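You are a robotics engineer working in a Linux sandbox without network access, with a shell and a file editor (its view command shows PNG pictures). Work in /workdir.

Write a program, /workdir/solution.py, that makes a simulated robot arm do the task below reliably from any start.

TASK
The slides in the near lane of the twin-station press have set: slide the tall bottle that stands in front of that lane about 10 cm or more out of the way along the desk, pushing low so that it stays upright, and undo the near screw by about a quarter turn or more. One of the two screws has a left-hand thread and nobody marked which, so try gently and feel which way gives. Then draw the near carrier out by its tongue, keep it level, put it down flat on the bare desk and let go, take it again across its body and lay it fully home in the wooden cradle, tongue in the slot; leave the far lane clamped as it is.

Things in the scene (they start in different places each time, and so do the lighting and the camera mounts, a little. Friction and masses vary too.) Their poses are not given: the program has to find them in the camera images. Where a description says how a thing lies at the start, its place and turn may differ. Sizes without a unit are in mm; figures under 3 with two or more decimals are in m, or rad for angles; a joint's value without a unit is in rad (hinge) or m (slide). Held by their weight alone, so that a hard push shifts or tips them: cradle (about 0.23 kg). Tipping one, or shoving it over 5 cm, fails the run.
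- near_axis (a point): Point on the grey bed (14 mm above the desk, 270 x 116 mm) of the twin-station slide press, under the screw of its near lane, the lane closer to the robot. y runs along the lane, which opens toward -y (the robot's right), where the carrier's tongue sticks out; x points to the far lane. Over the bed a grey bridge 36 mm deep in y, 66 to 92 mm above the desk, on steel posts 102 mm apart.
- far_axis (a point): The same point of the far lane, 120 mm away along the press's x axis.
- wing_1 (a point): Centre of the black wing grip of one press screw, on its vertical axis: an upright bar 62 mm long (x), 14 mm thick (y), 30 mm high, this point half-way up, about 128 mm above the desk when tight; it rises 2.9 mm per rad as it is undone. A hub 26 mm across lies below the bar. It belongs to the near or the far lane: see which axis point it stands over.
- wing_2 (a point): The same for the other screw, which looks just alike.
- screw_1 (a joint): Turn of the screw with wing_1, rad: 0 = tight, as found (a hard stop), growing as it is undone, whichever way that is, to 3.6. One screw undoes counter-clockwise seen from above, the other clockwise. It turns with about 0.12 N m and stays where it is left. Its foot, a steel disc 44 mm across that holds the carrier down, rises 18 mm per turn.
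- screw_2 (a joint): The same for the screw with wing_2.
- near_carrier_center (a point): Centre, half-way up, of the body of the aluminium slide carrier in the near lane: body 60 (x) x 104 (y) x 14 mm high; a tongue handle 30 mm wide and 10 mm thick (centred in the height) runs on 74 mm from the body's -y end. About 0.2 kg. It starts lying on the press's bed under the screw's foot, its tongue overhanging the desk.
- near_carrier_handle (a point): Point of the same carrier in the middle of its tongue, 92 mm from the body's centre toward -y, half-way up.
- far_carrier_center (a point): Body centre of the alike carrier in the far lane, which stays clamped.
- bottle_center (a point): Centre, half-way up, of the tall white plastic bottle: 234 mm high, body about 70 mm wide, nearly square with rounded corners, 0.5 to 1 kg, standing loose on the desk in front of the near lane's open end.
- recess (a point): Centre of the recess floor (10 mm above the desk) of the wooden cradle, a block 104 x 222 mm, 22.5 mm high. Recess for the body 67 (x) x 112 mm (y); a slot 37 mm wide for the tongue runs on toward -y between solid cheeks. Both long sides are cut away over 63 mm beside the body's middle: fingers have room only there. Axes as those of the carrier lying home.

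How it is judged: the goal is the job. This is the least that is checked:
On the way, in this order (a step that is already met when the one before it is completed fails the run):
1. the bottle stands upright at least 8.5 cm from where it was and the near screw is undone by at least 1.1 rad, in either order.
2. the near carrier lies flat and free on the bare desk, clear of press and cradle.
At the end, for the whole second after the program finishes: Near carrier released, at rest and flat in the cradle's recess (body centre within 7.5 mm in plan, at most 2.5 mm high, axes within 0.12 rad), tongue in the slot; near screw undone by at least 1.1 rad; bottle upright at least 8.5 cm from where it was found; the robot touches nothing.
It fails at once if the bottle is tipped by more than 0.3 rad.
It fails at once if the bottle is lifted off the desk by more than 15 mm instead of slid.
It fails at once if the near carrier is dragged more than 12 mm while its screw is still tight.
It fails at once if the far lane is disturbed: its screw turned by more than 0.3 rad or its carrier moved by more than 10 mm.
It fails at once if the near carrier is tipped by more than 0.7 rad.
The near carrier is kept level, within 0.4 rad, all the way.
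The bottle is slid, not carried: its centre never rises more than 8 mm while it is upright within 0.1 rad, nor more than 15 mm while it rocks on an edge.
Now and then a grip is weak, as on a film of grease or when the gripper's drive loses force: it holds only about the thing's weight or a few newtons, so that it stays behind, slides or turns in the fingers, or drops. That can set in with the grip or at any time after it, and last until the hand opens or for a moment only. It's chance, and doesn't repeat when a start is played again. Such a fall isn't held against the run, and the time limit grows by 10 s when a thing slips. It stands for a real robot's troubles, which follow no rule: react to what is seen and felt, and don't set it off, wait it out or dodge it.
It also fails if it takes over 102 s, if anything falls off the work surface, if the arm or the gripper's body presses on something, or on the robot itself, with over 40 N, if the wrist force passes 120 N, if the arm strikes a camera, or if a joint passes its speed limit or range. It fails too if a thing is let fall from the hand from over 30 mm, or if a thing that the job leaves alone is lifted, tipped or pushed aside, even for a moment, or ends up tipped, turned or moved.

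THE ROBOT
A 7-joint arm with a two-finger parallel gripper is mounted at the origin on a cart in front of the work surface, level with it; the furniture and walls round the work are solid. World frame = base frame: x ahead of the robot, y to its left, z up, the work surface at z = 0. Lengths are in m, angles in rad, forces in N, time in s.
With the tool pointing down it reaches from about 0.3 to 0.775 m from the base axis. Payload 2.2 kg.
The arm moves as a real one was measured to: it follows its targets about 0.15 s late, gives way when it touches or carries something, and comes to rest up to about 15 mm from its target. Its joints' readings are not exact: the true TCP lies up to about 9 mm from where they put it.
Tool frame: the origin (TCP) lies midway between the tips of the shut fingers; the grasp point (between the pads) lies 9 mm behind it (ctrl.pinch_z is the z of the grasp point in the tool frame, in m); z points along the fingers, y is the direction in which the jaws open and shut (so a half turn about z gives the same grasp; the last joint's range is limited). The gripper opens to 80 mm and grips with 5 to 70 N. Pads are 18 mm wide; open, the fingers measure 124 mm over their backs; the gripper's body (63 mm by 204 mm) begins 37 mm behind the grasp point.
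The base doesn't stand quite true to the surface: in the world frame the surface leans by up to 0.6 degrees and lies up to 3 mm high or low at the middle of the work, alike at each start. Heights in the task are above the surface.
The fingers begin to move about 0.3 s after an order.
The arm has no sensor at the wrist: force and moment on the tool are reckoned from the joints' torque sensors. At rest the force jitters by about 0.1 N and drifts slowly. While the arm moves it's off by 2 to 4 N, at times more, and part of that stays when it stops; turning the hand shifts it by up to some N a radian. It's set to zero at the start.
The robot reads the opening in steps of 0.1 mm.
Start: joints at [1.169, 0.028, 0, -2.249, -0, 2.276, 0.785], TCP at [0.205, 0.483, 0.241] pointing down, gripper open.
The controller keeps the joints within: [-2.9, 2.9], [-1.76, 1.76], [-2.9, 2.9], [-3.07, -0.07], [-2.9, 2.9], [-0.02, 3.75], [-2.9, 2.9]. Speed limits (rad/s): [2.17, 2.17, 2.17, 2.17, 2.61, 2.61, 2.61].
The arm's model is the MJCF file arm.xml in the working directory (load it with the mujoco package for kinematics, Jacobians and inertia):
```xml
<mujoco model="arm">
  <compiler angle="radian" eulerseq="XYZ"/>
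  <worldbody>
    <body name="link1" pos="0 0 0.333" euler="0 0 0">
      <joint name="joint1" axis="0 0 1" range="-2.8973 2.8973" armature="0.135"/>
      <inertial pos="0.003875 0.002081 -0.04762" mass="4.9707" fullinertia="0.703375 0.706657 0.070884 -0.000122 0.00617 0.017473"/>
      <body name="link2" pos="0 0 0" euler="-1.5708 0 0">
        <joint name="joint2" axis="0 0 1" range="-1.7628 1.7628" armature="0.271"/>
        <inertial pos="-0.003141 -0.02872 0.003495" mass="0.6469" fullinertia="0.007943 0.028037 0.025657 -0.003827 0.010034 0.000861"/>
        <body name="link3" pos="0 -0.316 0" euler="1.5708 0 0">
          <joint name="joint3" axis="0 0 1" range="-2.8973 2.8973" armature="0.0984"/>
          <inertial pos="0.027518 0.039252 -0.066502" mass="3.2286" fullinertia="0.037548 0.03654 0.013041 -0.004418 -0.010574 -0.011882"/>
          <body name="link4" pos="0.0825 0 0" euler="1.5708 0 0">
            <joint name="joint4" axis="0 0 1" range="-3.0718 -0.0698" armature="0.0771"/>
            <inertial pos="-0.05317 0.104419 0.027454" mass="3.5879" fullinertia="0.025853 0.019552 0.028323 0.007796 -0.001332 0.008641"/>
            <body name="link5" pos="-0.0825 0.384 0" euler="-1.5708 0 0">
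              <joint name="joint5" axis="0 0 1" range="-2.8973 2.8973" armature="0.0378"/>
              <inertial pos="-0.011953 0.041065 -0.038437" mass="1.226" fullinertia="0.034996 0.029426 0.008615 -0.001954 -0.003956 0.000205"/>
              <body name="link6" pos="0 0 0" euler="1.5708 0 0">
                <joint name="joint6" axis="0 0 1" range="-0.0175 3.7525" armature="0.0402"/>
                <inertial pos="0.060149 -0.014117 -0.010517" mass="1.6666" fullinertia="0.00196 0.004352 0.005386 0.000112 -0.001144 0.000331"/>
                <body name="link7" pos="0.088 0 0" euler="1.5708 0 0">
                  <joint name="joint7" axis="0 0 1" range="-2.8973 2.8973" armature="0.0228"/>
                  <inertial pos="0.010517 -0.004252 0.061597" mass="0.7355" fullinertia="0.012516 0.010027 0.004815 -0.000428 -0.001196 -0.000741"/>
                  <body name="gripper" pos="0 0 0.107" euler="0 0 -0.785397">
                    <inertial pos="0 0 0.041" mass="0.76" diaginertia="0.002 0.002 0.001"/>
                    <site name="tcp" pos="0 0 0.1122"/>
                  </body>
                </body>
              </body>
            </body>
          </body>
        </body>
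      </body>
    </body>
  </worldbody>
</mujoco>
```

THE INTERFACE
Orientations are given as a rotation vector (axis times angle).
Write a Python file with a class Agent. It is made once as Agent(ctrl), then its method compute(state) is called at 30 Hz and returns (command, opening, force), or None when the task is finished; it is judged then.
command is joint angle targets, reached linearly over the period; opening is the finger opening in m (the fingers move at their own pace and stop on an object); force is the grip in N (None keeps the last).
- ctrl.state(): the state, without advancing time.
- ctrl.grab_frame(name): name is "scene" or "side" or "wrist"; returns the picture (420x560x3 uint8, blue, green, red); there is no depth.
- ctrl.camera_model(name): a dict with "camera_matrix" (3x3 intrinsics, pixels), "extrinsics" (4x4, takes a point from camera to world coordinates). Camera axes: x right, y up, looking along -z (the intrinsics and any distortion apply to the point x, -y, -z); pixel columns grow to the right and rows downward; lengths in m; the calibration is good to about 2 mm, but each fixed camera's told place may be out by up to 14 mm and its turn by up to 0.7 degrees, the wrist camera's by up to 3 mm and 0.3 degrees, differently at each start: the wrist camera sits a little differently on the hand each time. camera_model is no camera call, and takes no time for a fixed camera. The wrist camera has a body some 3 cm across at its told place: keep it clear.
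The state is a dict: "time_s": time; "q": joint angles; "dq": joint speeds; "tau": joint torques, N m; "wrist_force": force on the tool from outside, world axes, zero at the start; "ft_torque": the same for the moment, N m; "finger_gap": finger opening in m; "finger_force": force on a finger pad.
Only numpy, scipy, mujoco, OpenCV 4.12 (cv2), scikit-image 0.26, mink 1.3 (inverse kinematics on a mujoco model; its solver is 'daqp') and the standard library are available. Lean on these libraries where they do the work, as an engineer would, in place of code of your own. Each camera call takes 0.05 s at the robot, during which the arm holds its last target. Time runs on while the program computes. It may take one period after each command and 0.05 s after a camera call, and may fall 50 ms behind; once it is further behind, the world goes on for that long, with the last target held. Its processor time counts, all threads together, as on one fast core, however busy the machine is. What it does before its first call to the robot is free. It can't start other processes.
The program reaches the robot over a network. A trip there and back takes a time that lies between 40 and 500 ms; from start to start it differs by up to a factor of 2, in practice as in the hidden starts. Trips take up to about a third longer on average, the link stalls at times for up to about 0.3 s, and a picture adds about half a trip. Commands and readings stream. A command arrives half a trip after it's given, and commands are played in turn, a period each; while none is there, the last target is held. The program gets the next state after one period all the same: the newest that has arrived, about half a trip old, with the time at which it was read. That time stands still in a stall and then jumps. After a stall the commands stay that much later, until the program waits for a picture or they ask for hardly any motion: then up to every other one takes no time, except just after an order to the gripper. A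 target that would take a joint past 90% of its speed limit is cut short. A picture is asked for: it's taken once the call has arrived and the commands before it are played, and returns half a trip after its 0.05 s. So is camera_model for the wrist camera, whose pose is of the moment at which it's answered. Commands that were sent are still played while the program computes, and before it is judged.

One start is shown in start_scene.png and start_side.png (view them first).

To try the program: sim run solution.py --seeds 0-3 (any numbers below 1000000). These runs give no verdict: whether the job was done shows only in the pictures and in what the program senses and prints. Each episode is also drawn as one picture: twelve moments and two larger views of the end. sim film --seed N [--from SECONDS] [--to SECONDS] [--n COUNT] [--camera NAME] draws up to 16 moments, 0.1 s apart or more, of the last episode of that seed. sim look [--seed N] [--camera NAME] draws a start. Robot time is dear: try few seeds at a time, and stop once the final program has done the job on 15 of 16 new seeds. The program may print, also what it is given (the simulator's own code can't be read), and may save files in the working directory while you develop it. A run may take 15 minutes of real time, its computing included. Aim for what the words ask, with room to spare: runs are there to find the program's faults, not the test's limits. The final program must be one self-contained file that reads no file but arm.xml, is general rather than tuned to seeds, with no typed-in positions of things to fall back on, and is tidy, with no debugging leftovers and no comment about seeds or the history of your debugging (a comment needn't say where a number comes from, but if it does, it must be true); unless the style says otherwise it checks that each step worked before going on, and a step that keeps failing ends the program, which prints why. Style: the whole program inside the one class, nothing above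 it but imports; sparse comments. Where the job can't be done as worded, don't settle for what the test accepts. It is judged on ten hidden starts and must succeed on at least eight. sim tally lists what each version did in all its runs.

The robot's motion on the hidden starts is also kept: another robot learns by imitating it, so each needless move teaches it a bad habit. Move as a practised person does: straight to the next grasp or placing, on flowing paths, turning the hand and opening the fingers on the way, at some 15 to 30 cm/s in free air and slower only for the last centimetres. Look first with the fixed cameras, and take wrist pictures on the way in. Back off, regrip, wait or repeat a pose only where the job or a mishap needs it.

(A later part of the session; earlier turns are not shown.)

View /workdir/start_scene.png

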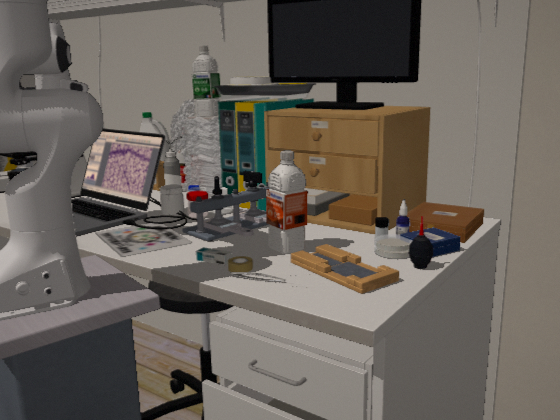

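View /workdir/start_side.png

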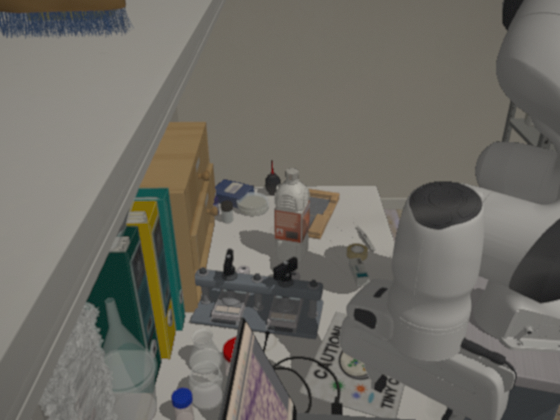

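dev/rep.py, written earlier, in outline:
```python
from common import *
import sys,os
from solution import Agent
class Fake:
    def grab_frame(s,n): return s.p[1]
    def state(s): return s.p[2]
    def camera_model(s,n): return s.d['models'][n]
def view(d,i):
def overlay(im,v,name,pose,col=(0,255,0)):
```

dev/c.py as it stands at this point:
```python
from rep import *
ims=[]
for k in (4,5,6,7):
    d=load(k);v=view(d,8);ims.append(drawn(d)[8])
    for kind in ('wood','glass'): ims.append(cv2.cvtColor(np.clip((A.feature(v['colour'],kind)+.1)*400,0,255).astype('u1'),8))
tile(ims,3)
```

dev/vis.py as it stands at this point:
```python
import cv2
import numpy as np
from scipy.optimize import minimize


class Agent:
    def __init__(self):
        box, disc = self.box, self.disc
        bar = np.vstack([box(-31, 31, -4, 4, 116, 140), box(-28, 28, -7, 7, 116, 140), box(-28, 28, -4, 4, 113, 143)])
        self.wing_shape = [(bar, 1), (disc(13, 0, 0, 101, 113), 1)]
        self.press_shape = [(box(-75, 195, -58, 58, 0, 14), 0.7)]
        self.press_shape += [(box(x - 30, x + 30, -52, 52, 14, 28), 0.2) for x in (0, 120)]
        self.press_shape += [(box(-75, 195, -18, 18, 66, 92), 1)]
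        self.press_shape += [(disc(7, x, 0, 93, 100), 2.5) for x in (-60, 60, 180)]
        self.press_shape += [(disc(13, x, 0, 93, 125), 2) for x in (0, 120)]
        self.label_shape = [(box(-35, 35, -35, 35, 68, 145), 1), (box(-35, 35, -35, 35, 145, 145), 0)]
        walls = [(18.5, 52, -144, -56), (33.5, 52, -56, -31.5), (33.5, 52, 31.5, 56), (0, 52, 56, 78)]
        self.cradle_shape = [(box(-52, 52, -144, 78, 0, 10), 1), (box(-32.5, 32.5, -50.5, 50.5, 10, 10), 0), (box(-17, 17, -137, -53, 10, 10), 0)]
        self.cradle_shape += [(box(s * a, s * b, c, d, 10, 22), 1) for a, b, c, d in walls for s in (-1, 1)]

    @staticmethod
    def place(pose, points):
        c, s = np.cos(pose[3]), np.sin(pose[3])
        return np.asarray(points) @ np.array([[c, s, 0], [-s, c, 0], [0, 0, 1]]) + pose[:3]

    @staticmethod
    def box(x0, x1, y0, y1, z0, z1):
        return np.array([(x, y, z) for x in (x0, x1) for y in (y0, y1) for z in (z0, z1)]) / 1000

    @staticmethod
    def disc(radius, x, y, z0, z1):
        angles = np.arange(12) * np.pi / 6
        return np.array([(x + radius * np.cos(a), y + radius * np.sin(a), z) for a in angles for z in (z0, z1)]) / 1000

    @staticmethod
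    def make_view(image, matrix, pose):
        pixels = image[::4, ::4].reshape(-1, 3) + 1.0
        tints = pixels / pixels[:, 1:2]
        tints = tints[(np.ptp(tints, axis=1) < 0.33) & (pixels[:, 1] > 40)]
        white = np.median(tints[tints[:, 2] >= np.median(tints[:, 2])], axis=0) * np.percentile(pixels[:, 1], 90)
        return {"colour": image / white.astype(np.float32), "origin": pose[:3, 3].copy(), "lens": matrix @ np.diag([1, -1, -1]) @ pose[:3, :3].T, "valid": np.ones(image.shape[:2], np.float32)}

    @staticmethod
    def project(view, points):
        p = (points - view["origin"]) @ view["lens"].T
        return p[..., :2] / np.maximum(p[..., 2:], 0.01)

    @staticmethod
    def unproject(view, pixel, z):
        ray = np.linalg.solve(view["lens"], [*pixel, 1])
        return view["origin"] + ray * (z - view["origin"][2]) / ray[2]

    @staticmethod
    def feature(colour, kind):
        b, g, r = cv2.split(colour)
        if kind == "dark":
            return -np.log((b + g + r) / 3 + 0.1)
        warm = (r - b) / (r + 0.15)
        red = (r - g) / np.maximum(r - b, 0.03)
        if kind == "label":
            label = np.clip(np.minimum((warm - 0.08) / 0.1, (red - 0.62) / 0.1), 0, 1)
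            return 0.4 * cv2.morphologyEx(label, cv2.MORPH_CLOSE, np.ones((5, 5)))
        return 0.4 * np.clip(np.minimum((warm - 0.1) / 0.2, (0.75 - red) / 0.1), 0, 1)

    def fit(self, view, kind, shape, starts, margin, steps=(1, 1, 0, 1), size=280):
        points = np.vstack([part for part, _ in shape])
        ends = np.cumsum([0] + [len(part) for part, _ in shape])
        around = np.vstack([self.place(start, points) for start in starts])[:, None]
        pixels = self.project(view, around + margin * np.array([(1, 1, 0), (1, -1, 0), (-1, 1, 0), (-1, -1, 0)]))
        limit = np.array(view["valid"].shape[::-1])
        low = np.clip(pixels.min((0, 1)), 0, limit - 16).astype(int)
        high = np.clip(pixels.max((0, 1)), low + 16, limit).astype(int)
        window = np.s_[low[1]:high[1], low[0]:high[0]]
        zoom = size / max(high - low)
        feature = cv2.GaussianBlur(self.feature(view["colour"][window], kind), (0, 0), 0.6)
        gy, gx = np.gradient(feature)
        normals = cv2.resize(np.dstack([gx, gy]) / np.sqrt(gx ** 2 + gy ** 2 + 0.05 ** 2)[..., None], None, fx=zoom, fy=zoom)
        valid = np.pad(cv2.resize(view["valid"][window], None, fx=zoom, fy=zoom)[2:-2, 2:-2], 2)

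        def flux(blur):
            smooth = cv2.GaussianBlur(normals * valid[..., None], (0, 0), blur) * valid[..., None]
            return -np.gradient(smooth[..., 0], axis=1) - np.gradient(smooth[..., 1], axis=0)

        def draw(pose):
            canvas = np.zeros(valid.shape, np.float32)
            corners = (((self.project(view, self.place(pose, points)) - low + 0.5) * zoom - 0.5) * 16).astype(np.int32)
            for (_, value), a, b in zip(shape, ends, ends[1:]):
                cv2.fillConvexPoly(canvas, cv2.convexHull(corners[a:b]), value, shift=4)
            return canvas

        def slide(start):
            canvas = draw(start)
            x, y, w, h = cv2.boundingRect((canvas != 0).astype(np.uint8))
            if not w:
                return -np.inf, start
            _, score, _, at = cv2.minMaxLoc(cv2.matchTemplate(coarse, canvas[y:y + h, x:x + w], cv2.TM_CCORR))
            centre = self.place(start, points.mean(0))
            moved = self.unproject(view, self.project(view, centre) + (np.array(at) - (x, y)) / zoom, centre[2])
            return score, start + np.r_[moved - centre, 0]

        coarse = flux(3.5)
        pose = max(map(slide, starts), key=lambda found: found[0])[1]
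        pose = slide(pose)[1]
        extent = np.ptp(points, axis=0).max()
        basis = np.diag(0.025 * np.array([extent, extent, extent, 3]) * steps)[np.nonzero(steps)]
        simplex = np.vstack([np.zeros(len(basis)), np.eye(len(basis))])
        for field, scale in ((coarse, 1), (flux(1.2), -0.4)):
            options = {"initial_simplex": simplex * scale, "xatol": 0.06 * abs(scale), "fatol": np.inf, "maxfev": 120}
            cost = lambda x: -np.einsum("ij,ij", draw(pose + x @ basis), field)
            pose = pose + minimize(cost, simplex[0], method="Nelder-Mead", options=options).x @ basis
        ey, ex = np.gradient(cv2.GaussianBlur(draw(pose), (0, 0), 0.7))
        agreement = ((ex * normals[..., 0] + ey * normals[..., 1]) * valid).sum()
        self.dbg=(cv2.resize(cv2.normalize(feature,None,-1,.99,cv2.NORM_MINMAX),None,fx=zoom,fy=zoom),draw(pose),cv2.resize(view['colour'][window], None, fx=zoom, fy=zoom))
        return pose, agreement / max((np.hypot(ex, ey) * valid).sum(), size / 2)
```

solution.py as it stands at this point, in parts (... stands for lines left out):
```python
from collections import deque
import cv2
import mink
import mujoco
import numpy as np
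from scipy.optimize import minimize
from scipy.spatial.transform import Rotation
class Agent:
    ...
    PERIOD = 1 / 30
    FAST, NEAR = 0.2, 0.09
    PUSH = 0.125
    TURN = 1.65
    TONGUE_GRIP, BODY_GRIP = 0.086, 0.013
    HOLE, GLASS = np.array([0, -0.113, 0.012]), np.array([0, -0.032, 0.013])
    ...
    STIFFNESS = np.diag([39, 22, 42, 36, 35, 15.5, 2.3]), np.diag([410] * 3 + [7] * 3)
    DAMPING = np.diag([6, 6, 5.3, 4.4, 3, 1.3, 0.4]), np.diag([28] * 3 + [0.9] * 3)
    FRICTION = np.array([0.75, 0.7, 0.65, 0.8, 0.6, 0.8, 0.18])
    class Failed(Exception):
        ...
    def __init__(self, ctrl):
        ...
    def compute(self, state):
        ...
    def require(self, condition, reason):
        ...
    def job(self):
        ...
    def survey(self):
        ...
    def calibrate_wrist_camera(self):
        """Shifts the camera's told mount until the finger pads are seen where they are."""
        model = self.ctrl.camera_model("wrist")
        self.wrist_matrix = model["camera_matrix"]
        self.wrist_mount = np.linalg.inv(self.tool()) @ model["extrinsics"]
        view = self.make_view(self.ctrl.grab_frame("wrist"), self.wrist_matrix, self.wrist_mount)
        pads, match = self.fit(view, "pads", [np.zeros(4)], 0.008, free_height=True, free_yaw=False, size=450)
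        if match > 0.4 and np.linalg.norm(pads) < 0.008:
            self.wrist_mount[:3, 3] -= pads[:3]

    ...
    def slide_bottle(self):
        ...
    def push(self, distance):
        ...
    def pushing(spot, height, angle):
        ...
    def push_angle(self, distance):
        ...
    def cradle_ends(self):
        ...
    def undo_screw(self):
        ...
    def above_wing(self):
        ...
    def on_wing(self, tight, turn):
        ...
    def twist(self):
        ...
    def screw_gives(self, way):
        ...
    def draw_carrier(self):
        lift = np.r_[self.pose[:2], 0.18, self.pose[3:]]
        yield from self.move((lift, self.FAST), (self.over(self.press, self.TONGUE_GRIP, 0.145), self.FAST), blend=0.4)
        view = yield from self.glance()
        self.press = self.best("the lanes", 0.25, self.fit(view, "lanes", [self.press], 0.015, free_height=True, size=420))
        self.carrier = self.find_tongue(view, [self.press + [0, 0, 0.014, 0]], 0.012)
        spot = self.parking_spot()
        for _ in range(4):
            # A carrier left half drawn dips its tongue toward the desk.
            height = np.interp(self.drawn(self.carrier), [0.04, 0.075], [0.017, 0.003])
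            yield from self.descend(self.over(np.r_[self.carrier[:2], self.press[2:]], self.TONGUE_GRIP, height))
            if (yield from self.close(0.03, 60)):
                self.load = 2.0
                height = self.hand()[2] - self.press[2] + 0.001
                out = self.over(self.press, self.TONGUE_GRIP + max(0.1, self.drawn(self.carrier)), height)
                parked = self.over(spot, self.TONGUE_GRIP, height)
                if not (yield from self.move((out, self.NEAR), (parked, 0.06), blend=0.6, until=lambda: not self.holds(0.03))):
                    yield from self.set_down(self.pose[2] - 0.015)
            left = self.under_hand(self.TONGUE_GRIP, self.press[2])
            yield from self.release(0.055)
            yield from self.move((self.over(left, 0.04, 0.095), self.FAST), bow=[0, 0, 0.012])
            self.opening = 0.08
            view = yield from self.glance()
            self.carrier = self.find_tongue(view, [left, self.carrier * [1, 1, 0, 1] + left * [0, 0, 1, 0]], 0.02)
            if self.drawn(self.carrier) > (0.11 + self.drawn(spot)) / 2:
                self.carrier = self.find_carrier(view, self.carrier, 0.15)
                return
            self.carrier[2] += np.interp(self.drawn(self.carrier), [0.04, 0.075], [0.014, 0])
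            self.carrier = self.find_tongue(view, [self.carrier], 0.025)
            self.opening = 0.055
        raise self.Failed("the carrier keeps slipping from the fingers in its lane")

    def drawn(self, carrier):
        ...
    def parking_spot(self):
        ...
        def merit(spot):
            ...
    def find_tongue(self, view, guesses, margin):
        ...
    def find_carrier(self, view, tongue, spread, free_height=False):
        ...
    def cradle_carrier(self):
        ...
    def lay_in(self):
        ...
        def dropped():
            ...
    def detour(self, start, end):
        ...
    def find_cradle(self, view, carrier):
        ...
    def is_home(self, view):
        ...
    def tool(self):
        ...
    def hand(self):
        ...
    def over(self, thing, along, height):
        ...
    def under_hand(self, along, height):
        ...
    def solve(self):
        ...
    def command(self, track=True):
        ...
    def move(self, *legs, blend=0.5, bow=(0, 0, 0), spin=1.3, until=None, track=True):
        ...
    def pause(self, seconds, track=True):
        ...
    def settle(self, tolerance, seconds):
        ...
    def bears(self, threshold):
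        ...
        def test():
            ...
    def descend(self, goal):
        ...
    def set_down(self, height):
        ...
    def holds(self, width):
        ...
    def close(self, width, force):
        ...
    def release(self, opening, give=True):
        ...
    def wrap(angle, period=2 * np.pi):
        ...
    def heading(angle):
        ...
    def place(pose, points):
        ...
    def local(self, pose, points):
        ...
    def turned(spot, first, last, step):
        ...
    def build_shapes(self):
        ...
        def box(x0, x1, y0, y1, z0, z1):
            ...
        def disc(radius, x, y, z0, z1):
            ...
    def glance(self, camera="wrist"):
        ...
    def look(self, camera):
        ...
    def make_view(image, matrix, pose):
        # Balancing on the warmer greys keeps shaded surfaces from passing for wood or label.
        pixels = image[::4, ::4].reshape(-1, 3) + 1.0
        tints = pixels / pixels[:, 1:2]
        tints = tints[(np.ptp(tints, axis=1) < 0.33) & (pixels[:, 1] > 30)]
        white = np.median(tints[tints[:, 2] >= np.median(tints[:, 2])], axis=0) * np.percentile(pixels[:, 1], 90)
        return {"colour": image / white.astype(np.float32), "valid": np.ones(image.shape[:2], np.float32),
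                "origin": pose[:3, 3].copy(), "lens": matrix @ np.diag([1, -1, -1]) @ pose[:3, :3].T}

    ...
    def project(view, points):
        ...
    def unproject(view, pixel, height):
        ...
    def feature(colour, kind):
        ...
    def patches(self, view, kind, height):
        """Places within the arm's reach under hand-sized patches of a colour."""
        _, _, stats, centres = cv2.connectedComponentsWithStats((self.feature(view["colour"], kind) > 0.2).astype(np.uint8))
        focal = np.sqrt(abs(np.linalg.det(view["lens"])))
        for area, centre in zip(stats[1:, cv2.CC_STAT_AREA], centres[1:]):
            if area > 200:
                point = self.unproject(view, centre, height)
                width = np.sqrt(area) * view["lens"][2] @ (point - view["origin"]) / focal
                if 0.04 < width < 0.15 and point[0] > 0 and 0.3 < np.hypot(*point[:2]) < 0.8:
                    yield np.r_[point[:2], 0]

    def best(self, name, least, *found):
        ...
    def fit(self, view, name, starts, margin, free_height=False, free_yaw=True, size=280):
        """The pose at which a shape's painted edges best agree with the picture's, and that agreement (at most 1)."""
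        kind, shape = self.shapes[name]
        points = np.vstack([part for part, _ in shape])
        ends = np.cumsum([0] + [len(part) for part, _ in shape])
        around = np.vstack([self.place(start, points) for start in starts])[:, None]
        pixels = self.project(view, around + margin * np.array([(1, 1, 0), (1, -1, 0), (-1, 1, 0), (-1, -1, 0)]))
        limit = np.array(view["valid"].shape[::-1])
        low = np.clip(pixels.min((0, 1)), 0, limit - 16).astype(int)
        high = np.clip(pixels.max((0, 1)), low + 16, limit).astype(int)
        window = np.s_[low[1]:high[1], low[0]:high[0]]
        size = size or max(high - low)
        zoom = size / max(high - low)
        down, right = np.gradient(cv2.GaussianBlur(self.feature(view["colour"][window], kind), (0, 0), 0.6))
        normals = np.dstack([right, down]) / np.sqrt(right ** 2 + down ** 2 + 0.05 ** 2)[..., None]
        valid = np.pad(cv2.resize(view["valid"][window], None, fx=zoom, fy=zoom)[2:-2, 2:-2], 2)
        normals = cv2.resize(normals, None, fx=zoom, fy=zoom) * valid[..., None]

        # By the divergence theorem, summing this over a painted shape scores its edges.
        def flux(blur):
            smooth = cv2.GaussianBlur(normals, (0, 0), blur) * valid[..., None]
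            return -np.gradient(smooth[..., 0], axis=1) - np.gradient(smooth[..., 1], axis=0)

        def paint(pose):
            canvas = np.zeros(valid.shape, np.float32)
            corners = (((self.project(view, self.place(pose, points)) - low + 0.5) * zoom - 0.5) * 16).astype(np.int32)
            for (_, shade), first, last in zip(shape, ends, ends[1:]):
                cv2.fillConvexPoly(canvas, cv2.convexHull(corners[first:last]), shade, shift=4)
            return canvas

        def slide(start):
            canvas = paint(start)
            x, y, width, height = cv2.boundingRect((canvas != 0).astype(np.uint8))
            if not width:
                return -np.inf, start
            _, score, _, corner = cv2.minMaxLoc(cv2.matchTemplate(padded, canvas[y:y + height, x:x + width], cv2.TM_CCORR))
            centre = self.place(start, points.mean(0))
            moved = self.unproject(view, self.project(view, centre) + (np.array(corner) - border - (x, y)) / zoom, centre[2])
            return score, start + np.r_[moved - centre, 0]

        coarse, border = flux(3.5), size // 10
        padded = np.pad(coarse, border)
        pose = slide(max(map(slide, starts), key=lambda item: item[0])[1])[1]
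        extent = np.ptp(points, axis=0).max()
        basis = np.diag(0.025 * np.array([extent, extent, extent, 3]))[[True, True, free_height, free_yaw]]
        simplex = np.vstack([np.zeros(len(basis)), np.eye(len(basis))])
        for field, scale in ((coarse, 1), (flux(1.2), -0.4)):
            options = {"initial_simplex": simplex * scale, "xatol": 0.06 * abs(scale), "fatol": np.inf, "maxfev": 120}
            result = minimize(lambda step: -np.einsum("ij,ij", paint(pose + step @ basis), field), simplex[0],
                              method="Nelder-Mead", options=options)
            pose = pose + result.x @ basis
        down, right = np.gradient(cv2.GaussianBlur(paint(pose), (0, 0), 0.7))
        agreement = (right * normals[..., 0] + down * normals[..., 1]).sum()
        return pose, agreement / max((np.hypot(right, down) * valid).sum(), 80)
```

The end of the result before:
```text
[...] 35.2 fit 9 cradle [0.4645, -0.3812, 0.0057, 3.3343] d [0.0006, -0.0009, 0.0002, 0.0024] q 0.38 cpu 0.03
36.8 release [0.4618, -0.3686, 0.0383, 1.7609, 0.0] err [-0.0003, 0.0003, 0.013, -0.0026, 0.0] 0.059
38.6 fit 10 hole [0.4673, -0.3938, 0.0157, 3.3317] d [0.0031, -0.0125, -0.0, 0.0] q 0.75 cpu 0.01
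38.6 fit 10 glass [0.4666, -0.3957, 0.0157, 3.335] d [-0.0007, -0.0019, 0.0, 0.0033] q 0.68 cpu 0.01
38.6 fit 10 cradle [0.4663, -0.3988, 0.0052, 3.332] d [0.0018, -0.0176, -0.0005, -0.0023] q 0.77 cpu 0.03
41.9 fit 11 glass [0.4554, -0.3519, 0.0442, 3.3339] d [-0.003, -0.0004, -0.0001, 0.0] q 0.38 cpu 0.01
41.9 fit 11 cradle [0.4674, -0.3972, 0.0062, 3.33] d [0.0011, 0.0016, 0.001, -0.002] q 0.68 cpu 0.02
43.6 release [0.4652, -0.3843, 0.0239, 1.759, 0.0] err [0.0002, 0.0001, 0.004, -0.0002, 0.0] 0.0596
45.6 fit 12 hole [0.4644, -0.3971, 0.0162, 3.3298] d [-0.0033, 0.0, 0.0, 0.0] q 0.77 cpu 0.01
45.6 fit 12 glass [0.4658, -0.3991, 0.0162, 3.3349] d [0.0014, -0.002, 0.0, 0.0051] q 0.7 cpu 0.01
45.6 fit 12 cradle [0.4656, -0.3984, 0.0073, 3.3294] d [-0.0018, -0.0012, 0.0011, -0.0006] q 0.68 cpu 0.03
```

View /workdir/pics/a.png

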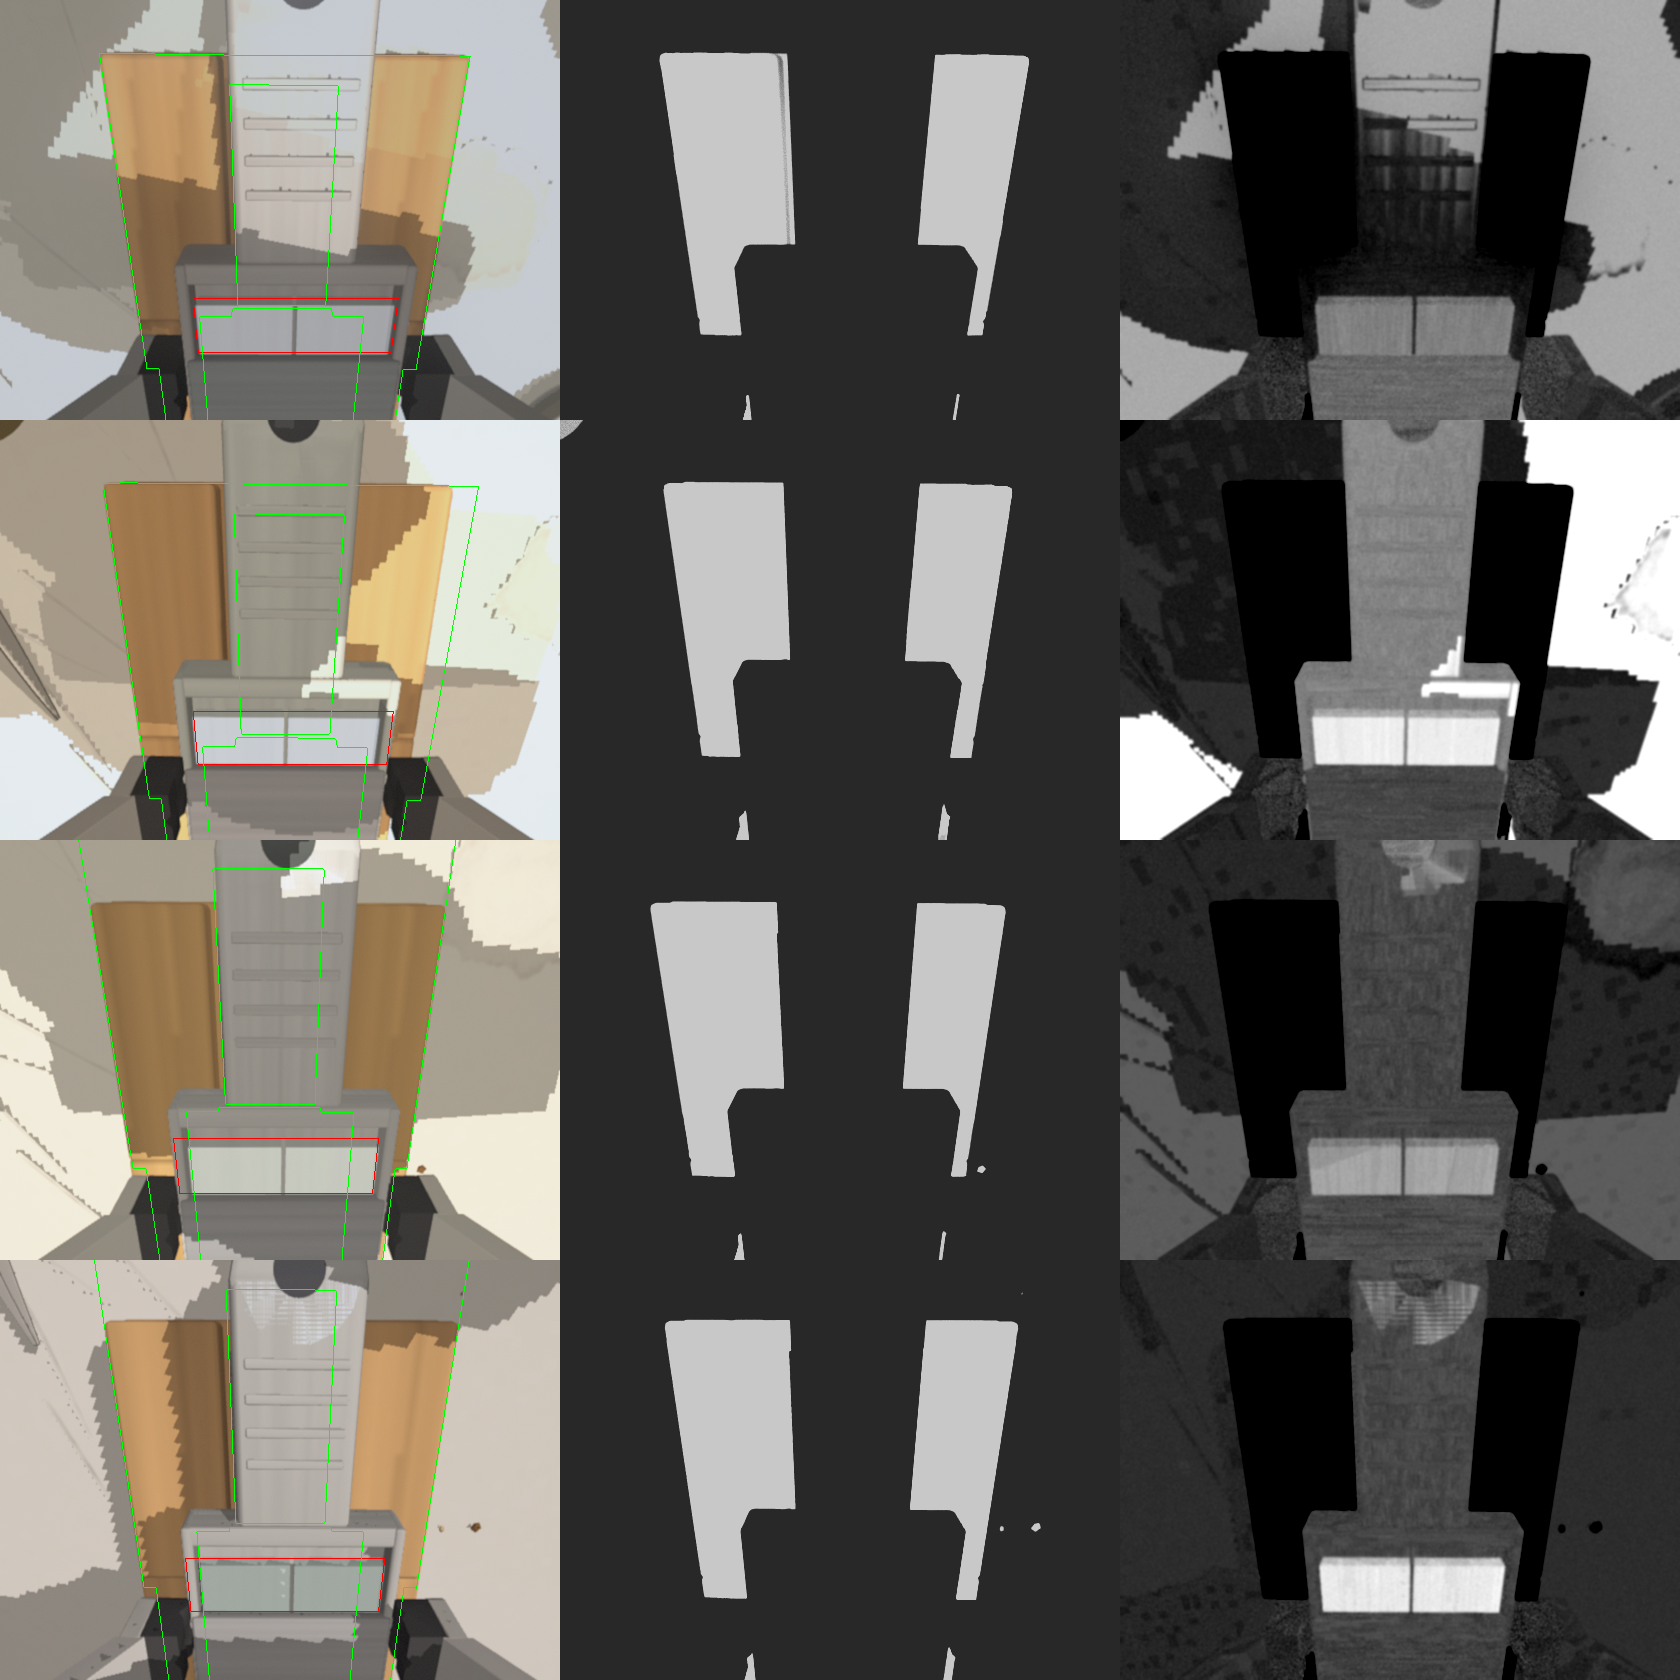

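```bash
cd /workdir; python - <<'E'
s=open('solution.py').read()
def rep(a,b):
    global s
    assert s.count(a)==1,a
    s=s.replace(a,b)
a=s.index("        def slide(start):");b=s.index("        down, right = np.gradient(cv2.GaussianBlur(paint")
s=s[:a]+'''        def score(pose, field):
            return np.einsum("ij,ij", paint(pose), field)

        def slide(start):
            canvas = paint(start)
            x, y, width, height = cv2.boundingRect((canvas != 0).astype(np.uint8))
            if not width:
                return start
            border = size // 10
            corner = cv2.minMaxLoc(cv2.matchTemplate(np.pad(coarse, border), canvas[y:y + height, x:x + width], cv2.TM_CCORR))[3]
            pixel = low + np.array([x + width / 2, y + height / 2]) / zoom
            shift = (np.array(corner) - border - (x, y)) / zoom
            return start + np.r_[self.unproject(view, pixel + shift, level) - self.unproject(view, pixel, level), 0]

        coarse, fine = flux(3.5), flux(1.2)
        if kind == "wood":
            coarse += 0.3 * (cv2.resize(feature, None, fx=zoom, fy=zoom) - 0.2) * valid
        level = starts[0][2] + points[:, 2].mean()
        # Height is varied along the line of sight, which changes only the shape's apparent size.
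        sight = np.r_[self.unproject(view, (low + high) / 2, level) - view["origin"], 0]
        starts = [start + depth * sight for start in starts for depth in ((-0.06, -0.03, 0, 0.03, 0.06) if free_height else (0,))]
        pose = max(starts + [slide(start) for start in starts], key=lambda start: score(start, coarse))
        step = 3 * np.linalg.norm(sight) / (zoom * view["focal"])
        basis = np.array([(step, 0, 0, 0), (0, step, 0, 0), 0.02 * sight, (0, 0, 0, 0.05)])[[True, True, free_height, free_yaw]]
        simplex = np.vstack([np.zeros(len(basis)), np.eye(len(basis))])
        for field, scale in ((coarse, 1.5), (coarse, -0.8), (fine, 0.4)):
            options = {"initial_simplex": simplex * scale, "xatol": 0.1 * abs(scale), "fatol": np.inf, "maxfev": 120}
            result = minimize(lambda change: -score(pose + change @ basis, field), simplex[0], method="Nelder-Mead", options=options)
            pose = pose + result.x @ basis
'''+s[b:]
rep('''        down, right = np.gradient(cv2.GaussianBlur(self.feature(view["colour"][window], kind), (0, 0), 0.6))
''','''        feature = cv2.GaussianBlur(self.feature(view["colour"][window], kind), (0, 0), 0.6)
        down, right = np.gradient(feature)
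''')
rep('''"origin": pose[:3, 3].copy(), "lens"''','''"origin": pose[:3, 3].copy(), "focal": matrix[0, 0], "lens"''')
rep('''        focal = np.sqrt(abs(np.linalg.det(view["lens"])))
''','')
rep('''/ focal
''','''/ view["focal"]
''')
rep('''            "hole": (''','''            "carrier": ("wood", [(body, -1), (box(-15, 15, -111, -52, 3, 11), -1)]),
            "hole": (''')
rep('''        pad = np''','''        body = np.vstack([box(-30, 30, -51, 51, 1, 13), box(-29, 29, -52, 52, 1, 13), box(-29, 29, -51, 51, 0, 14)])
        pad = np''')
open('solution.py','w').write(s)
E
cat > dev/c.py <<'E'
from rep import *
import time
ims=[]
A.shapes['holes']=('dark',[p for p in A.shapes['lanes'][1] if p[1]==4])
for k in (3,4,5,6,7):
    d=load(k);print('---',k)
    for i,o,name,st,a,kw,pose,q,val in d['fits']:
        if name=='pads': continue
        v=view(d,i);v['origin']=o;im=(255*(d['pics'][i][1]/255.)**.7).astype('u1')
        if name=='glass' and kw.get('free_height'):
            name='carrier';a=(.01,);kw=dict(kw,size=400)
        else: v['valid']=np.unpackbits(val).reshape(420,560).astype('f4')
        t=time.process_time();p,m=A.fit(v,name,list(st),*a,**kw);t=time.process_time()-t
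        if kw.get('free_height') or abs(p-pose)[:3].max()>.002 or abs(p-pose)[3]>.1: print(i,name,p,'dstart',p-st[0],'q %.2f was %.2f t %.2f'%(m,q,t))
        if name=='lanes': print('   holes',A.fit(v,'holes',list(st),*a,**kw))
        if name in('lanes','carrier'): overlay(im,v,name,p);ims.append(im)
        if name=='cradle' and d['pics'][i][2]['finger_gap']<.07 and i>5: overlay(ims[-1],v,name,p,(0,0,255))
tile(ims[:12],4)
E
python dev/c.py
```

View /workdir/pics/a.png

```text
--- 3
1 cradle [0.7167 0.0504 0.     0.547 ] dstart [ 0.0797 -0.0117  0.      0.547 ] q 0.25 was 0.18 t 0.06
6 lanes [0.4515 0.0893 0.0056 0.0204] dstart [ 0.0017  0.0008  0.0056 -0.0111] q 0.33 was 0.47 t 0.05
   holes (array([0.45  , 0.0871, 0.0044, 0.0394]), np.float32(0.9433657))
8 carrier [ 0.507  -0.28    0.0478  2.9294] dstart [-0.0006 -0.0011  0.0019  0.    ] q 0.66 was 0.52 t 0.04
8 cradle [ 0.4914 -0.3244  0.0052  2.9132] dstart [-0.0037  0.003   0.0023 -0.0094] q 0.71 was 0.70 t 0.06
9 cradle [ 0.4897 -0.3248  0.0068  2.9141] dstart [-0.0018 -0.0003  0.0015  0.0005] q 0.68 was 0.67 t 0.06
--- 4
1 label [ 0.5435 -0.073   0.      0.2913] dstart [ 0.0274 -0.0035  0.     -0.0068] q 0.70 was 0.68 t 0.01
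6 lanes [0.4697 0.0901 0.0064 0.05  ] dstart [ 0.0038 -0.0001  0.0064 -0.0256] q 0.49 was 0.50 t 0.05
   holes (array([0.4695, 0.0896, 0.0055, 0.0557]), np.float32(0.9428516))
8 carrier [ 0.5022 -0.268   0.0475  3.3664] dstart [ 0.0008 -0.0039 -0.0015  0.    ] q 0.66 was 0.39 t 0.04
8 cradle [ 0.5084 -0.3111  0.0052  3.3603] dstart [-0.0027  0.0035 -0.0014 -0.0004] q 0.71 was 0.71 t 0.05
9 cradle [ 0.507  -0.3118  0.0058  3.3608] dstart [-0.0015 -0.0008  0.0007 -0.0002] q 0.69 was 0.69 t 0.06
--- 5
1 label [ 0.5061 -0.0895 -0.     -0.3068] dstart [ 0.0094  0.0197  0.     -0.0227] q 0.73 was 0.72 t 0.01
6 lanes [0.4546 0.1323 0.012  0.0741] dstart [-0.0009 -0.0025  0.012   0.008 ] q 0.50 was 0.51 t 0.05
   holes (array([0.4541, 0.1319, 0.0134, 0.073 ]), np.float32(0.9457225))
8 carrier [ 0.4569 -0.2812  0.0458  3.2112] dstart [ 0.0007 -0.0052 -0.0079  0.    ] q 0.48 was 0.56 t 0.04
8 cradle [ 0.4563 -0.3255  0.0041  3.2038] dstart [-0.0022  0.0016 -0.0074 -0.0035] q 0.70 was 0.43 t 0.05
9 cradle [ 0.4555 -0.327   0.0049  3.2001] dstart [-0.0043 -0.0018 -0.0074 -0.003 ] q 0.71 was 0.70 t 0.06
--- 6
3 label [ 0.4909 -0.1309 -0.     -0.134 ] dstart [-0.0031 -0.0292  0.      0.466 ] q 0.32 was 0.51 t 0.02
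6 lanes [ 0.4701  0.0908  0.0073 -0.0715] dstart [ 0.0032 -0.0016  0.0073 -0.0049] q 0.51 was 0.51 t 0.05
   holes (array([ 0.4695,  0.0902,  0.0075, -0.0668]), np.float32(0.95948565))
8 carrier [ 0.4746 -0.3065  0.0479  3.0732] dstart [-0.0004 -0.0049 -0.0027  0.    ] q 0.53 was 0.55 t 0.04
8 cradle [ 0.4671 -0.3487  0.0051  3.0734] dstart [-0.0026  0.0039 -0.0028  0.0042] q 0.68 was 0.56 t 0.05
9 carrier [ 0.4719 -0.2876  0.0393  3.071 ] dstart [-0.0004 -0.0051 -0.0029  0.    ] q 0.44 was 0.55 t 0.04
9 cradle [ 0.467  -0.3493  0.0053  3.0703] dstart [-0.0012 -0.0192  0.0001 -0.0017] q 0.71 was 0.38 t 0.05
10 cradle [ 0.4646 -0.3499  0.0046  3.0645] dstart [-0.0036 -0.0206 -0.0008 -0.0028] q 0.77 was 0.77 t 0.06
11 carrier [ 0.4699 -0.2971  0.0475  3.0663] dstart [0.0007 0.005  0.0056 0.    ] q 0.40 was 0.55 t 0.04
11 cradle [ 0.466  -0.349   0.0056  3.0703] dstart [0.0014 0.001  0.001  0.0054] q 0.70 was 0.70 t 0.05
12 carrier [ 0.4707 -0.2978  0.0475  3.0717] dstart [0.0005 0.0046 0.0035 0.    ] q 0.30 was 0.56 t 0.04
12 cradle [ 0.4673 -0.3653  0.0055  3.1505] dstart [ 0.0014 -0.0162 -0.      0.0815] q 0.70 was 0.34 t 0.05
--- 7
3 label [ 0.4582 -0.1078  0.     -0.3247] dstart [-0.0276  0.0057  0.      0.2753] q 0.38 was 0.46 t 0.02
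4 label [ 0.5487 -0.1369  0.     -0.1886] dstart [ 0.035  -0.0002  0.      0.4114] q 0.73 was 0.72 t 0.01
6 lanes [ 0.4504  0.1091  0.009  -0.0623] dstart [-0.0008 -0.0039  0.009   0.0088] q 0.40 was 0.42 t 0.05
   holes (array([ 0.4479,  0.1079,  0.0098, -0.0464]), np.float32(0.9504178))
8 carrier [ 0.4628 -0.3576  0.0461  3.3337] dstart [ 0.0009 -0.006  -0.0059  0.    ] q 0.55 was 0.74 t 0.04
8 cradle [ 0.4674 -0.3977  0.0056  3.333 ] dstart [-0.0025  0.0039 -0.0037  0.0027] q 0.70 was 0.57 t 0.05
9 carrier [ 0.4553 -0.3385  0.0368  3.331 ] dstart [ 0.0009 -0.0058 -0.0062  0.    ] q 0.46 was 0.74 t 0.04
9 cradle [ 0.4676 -0.3979  0.0057  3.3326] dstart [ 0.0037 -0.0176  0.0001  0.0007] q 0.71 was 0.38 t 0.05
10 cradle [ 0.4662 -0.3988  0.0056  3.3312] dstart [ 0.0018 -0.0176 -0.0001 -0.0031] q 0.77 was 0.77 t 0.06
11 carrier [ 0.4564 -0.3468  0.0563  3.3339] dstart [-0.0021  0.0046  0.0119  0.    ] q 0.41 was 0.38 t 0.04
11 cradle [ 0.4678 -0.3972  0.0062  3.3335] dstart [0.0015 0.0016 0.0009 0.0015] q 0.69 was 0.68 t 0.06
12 cradle [ 0.4656 -0.3984  0.0073  3.3297] dstart [-0.0018 -0.0012  0.0011 -0.0003] q 0.68 was 0.68 t 0.06
```

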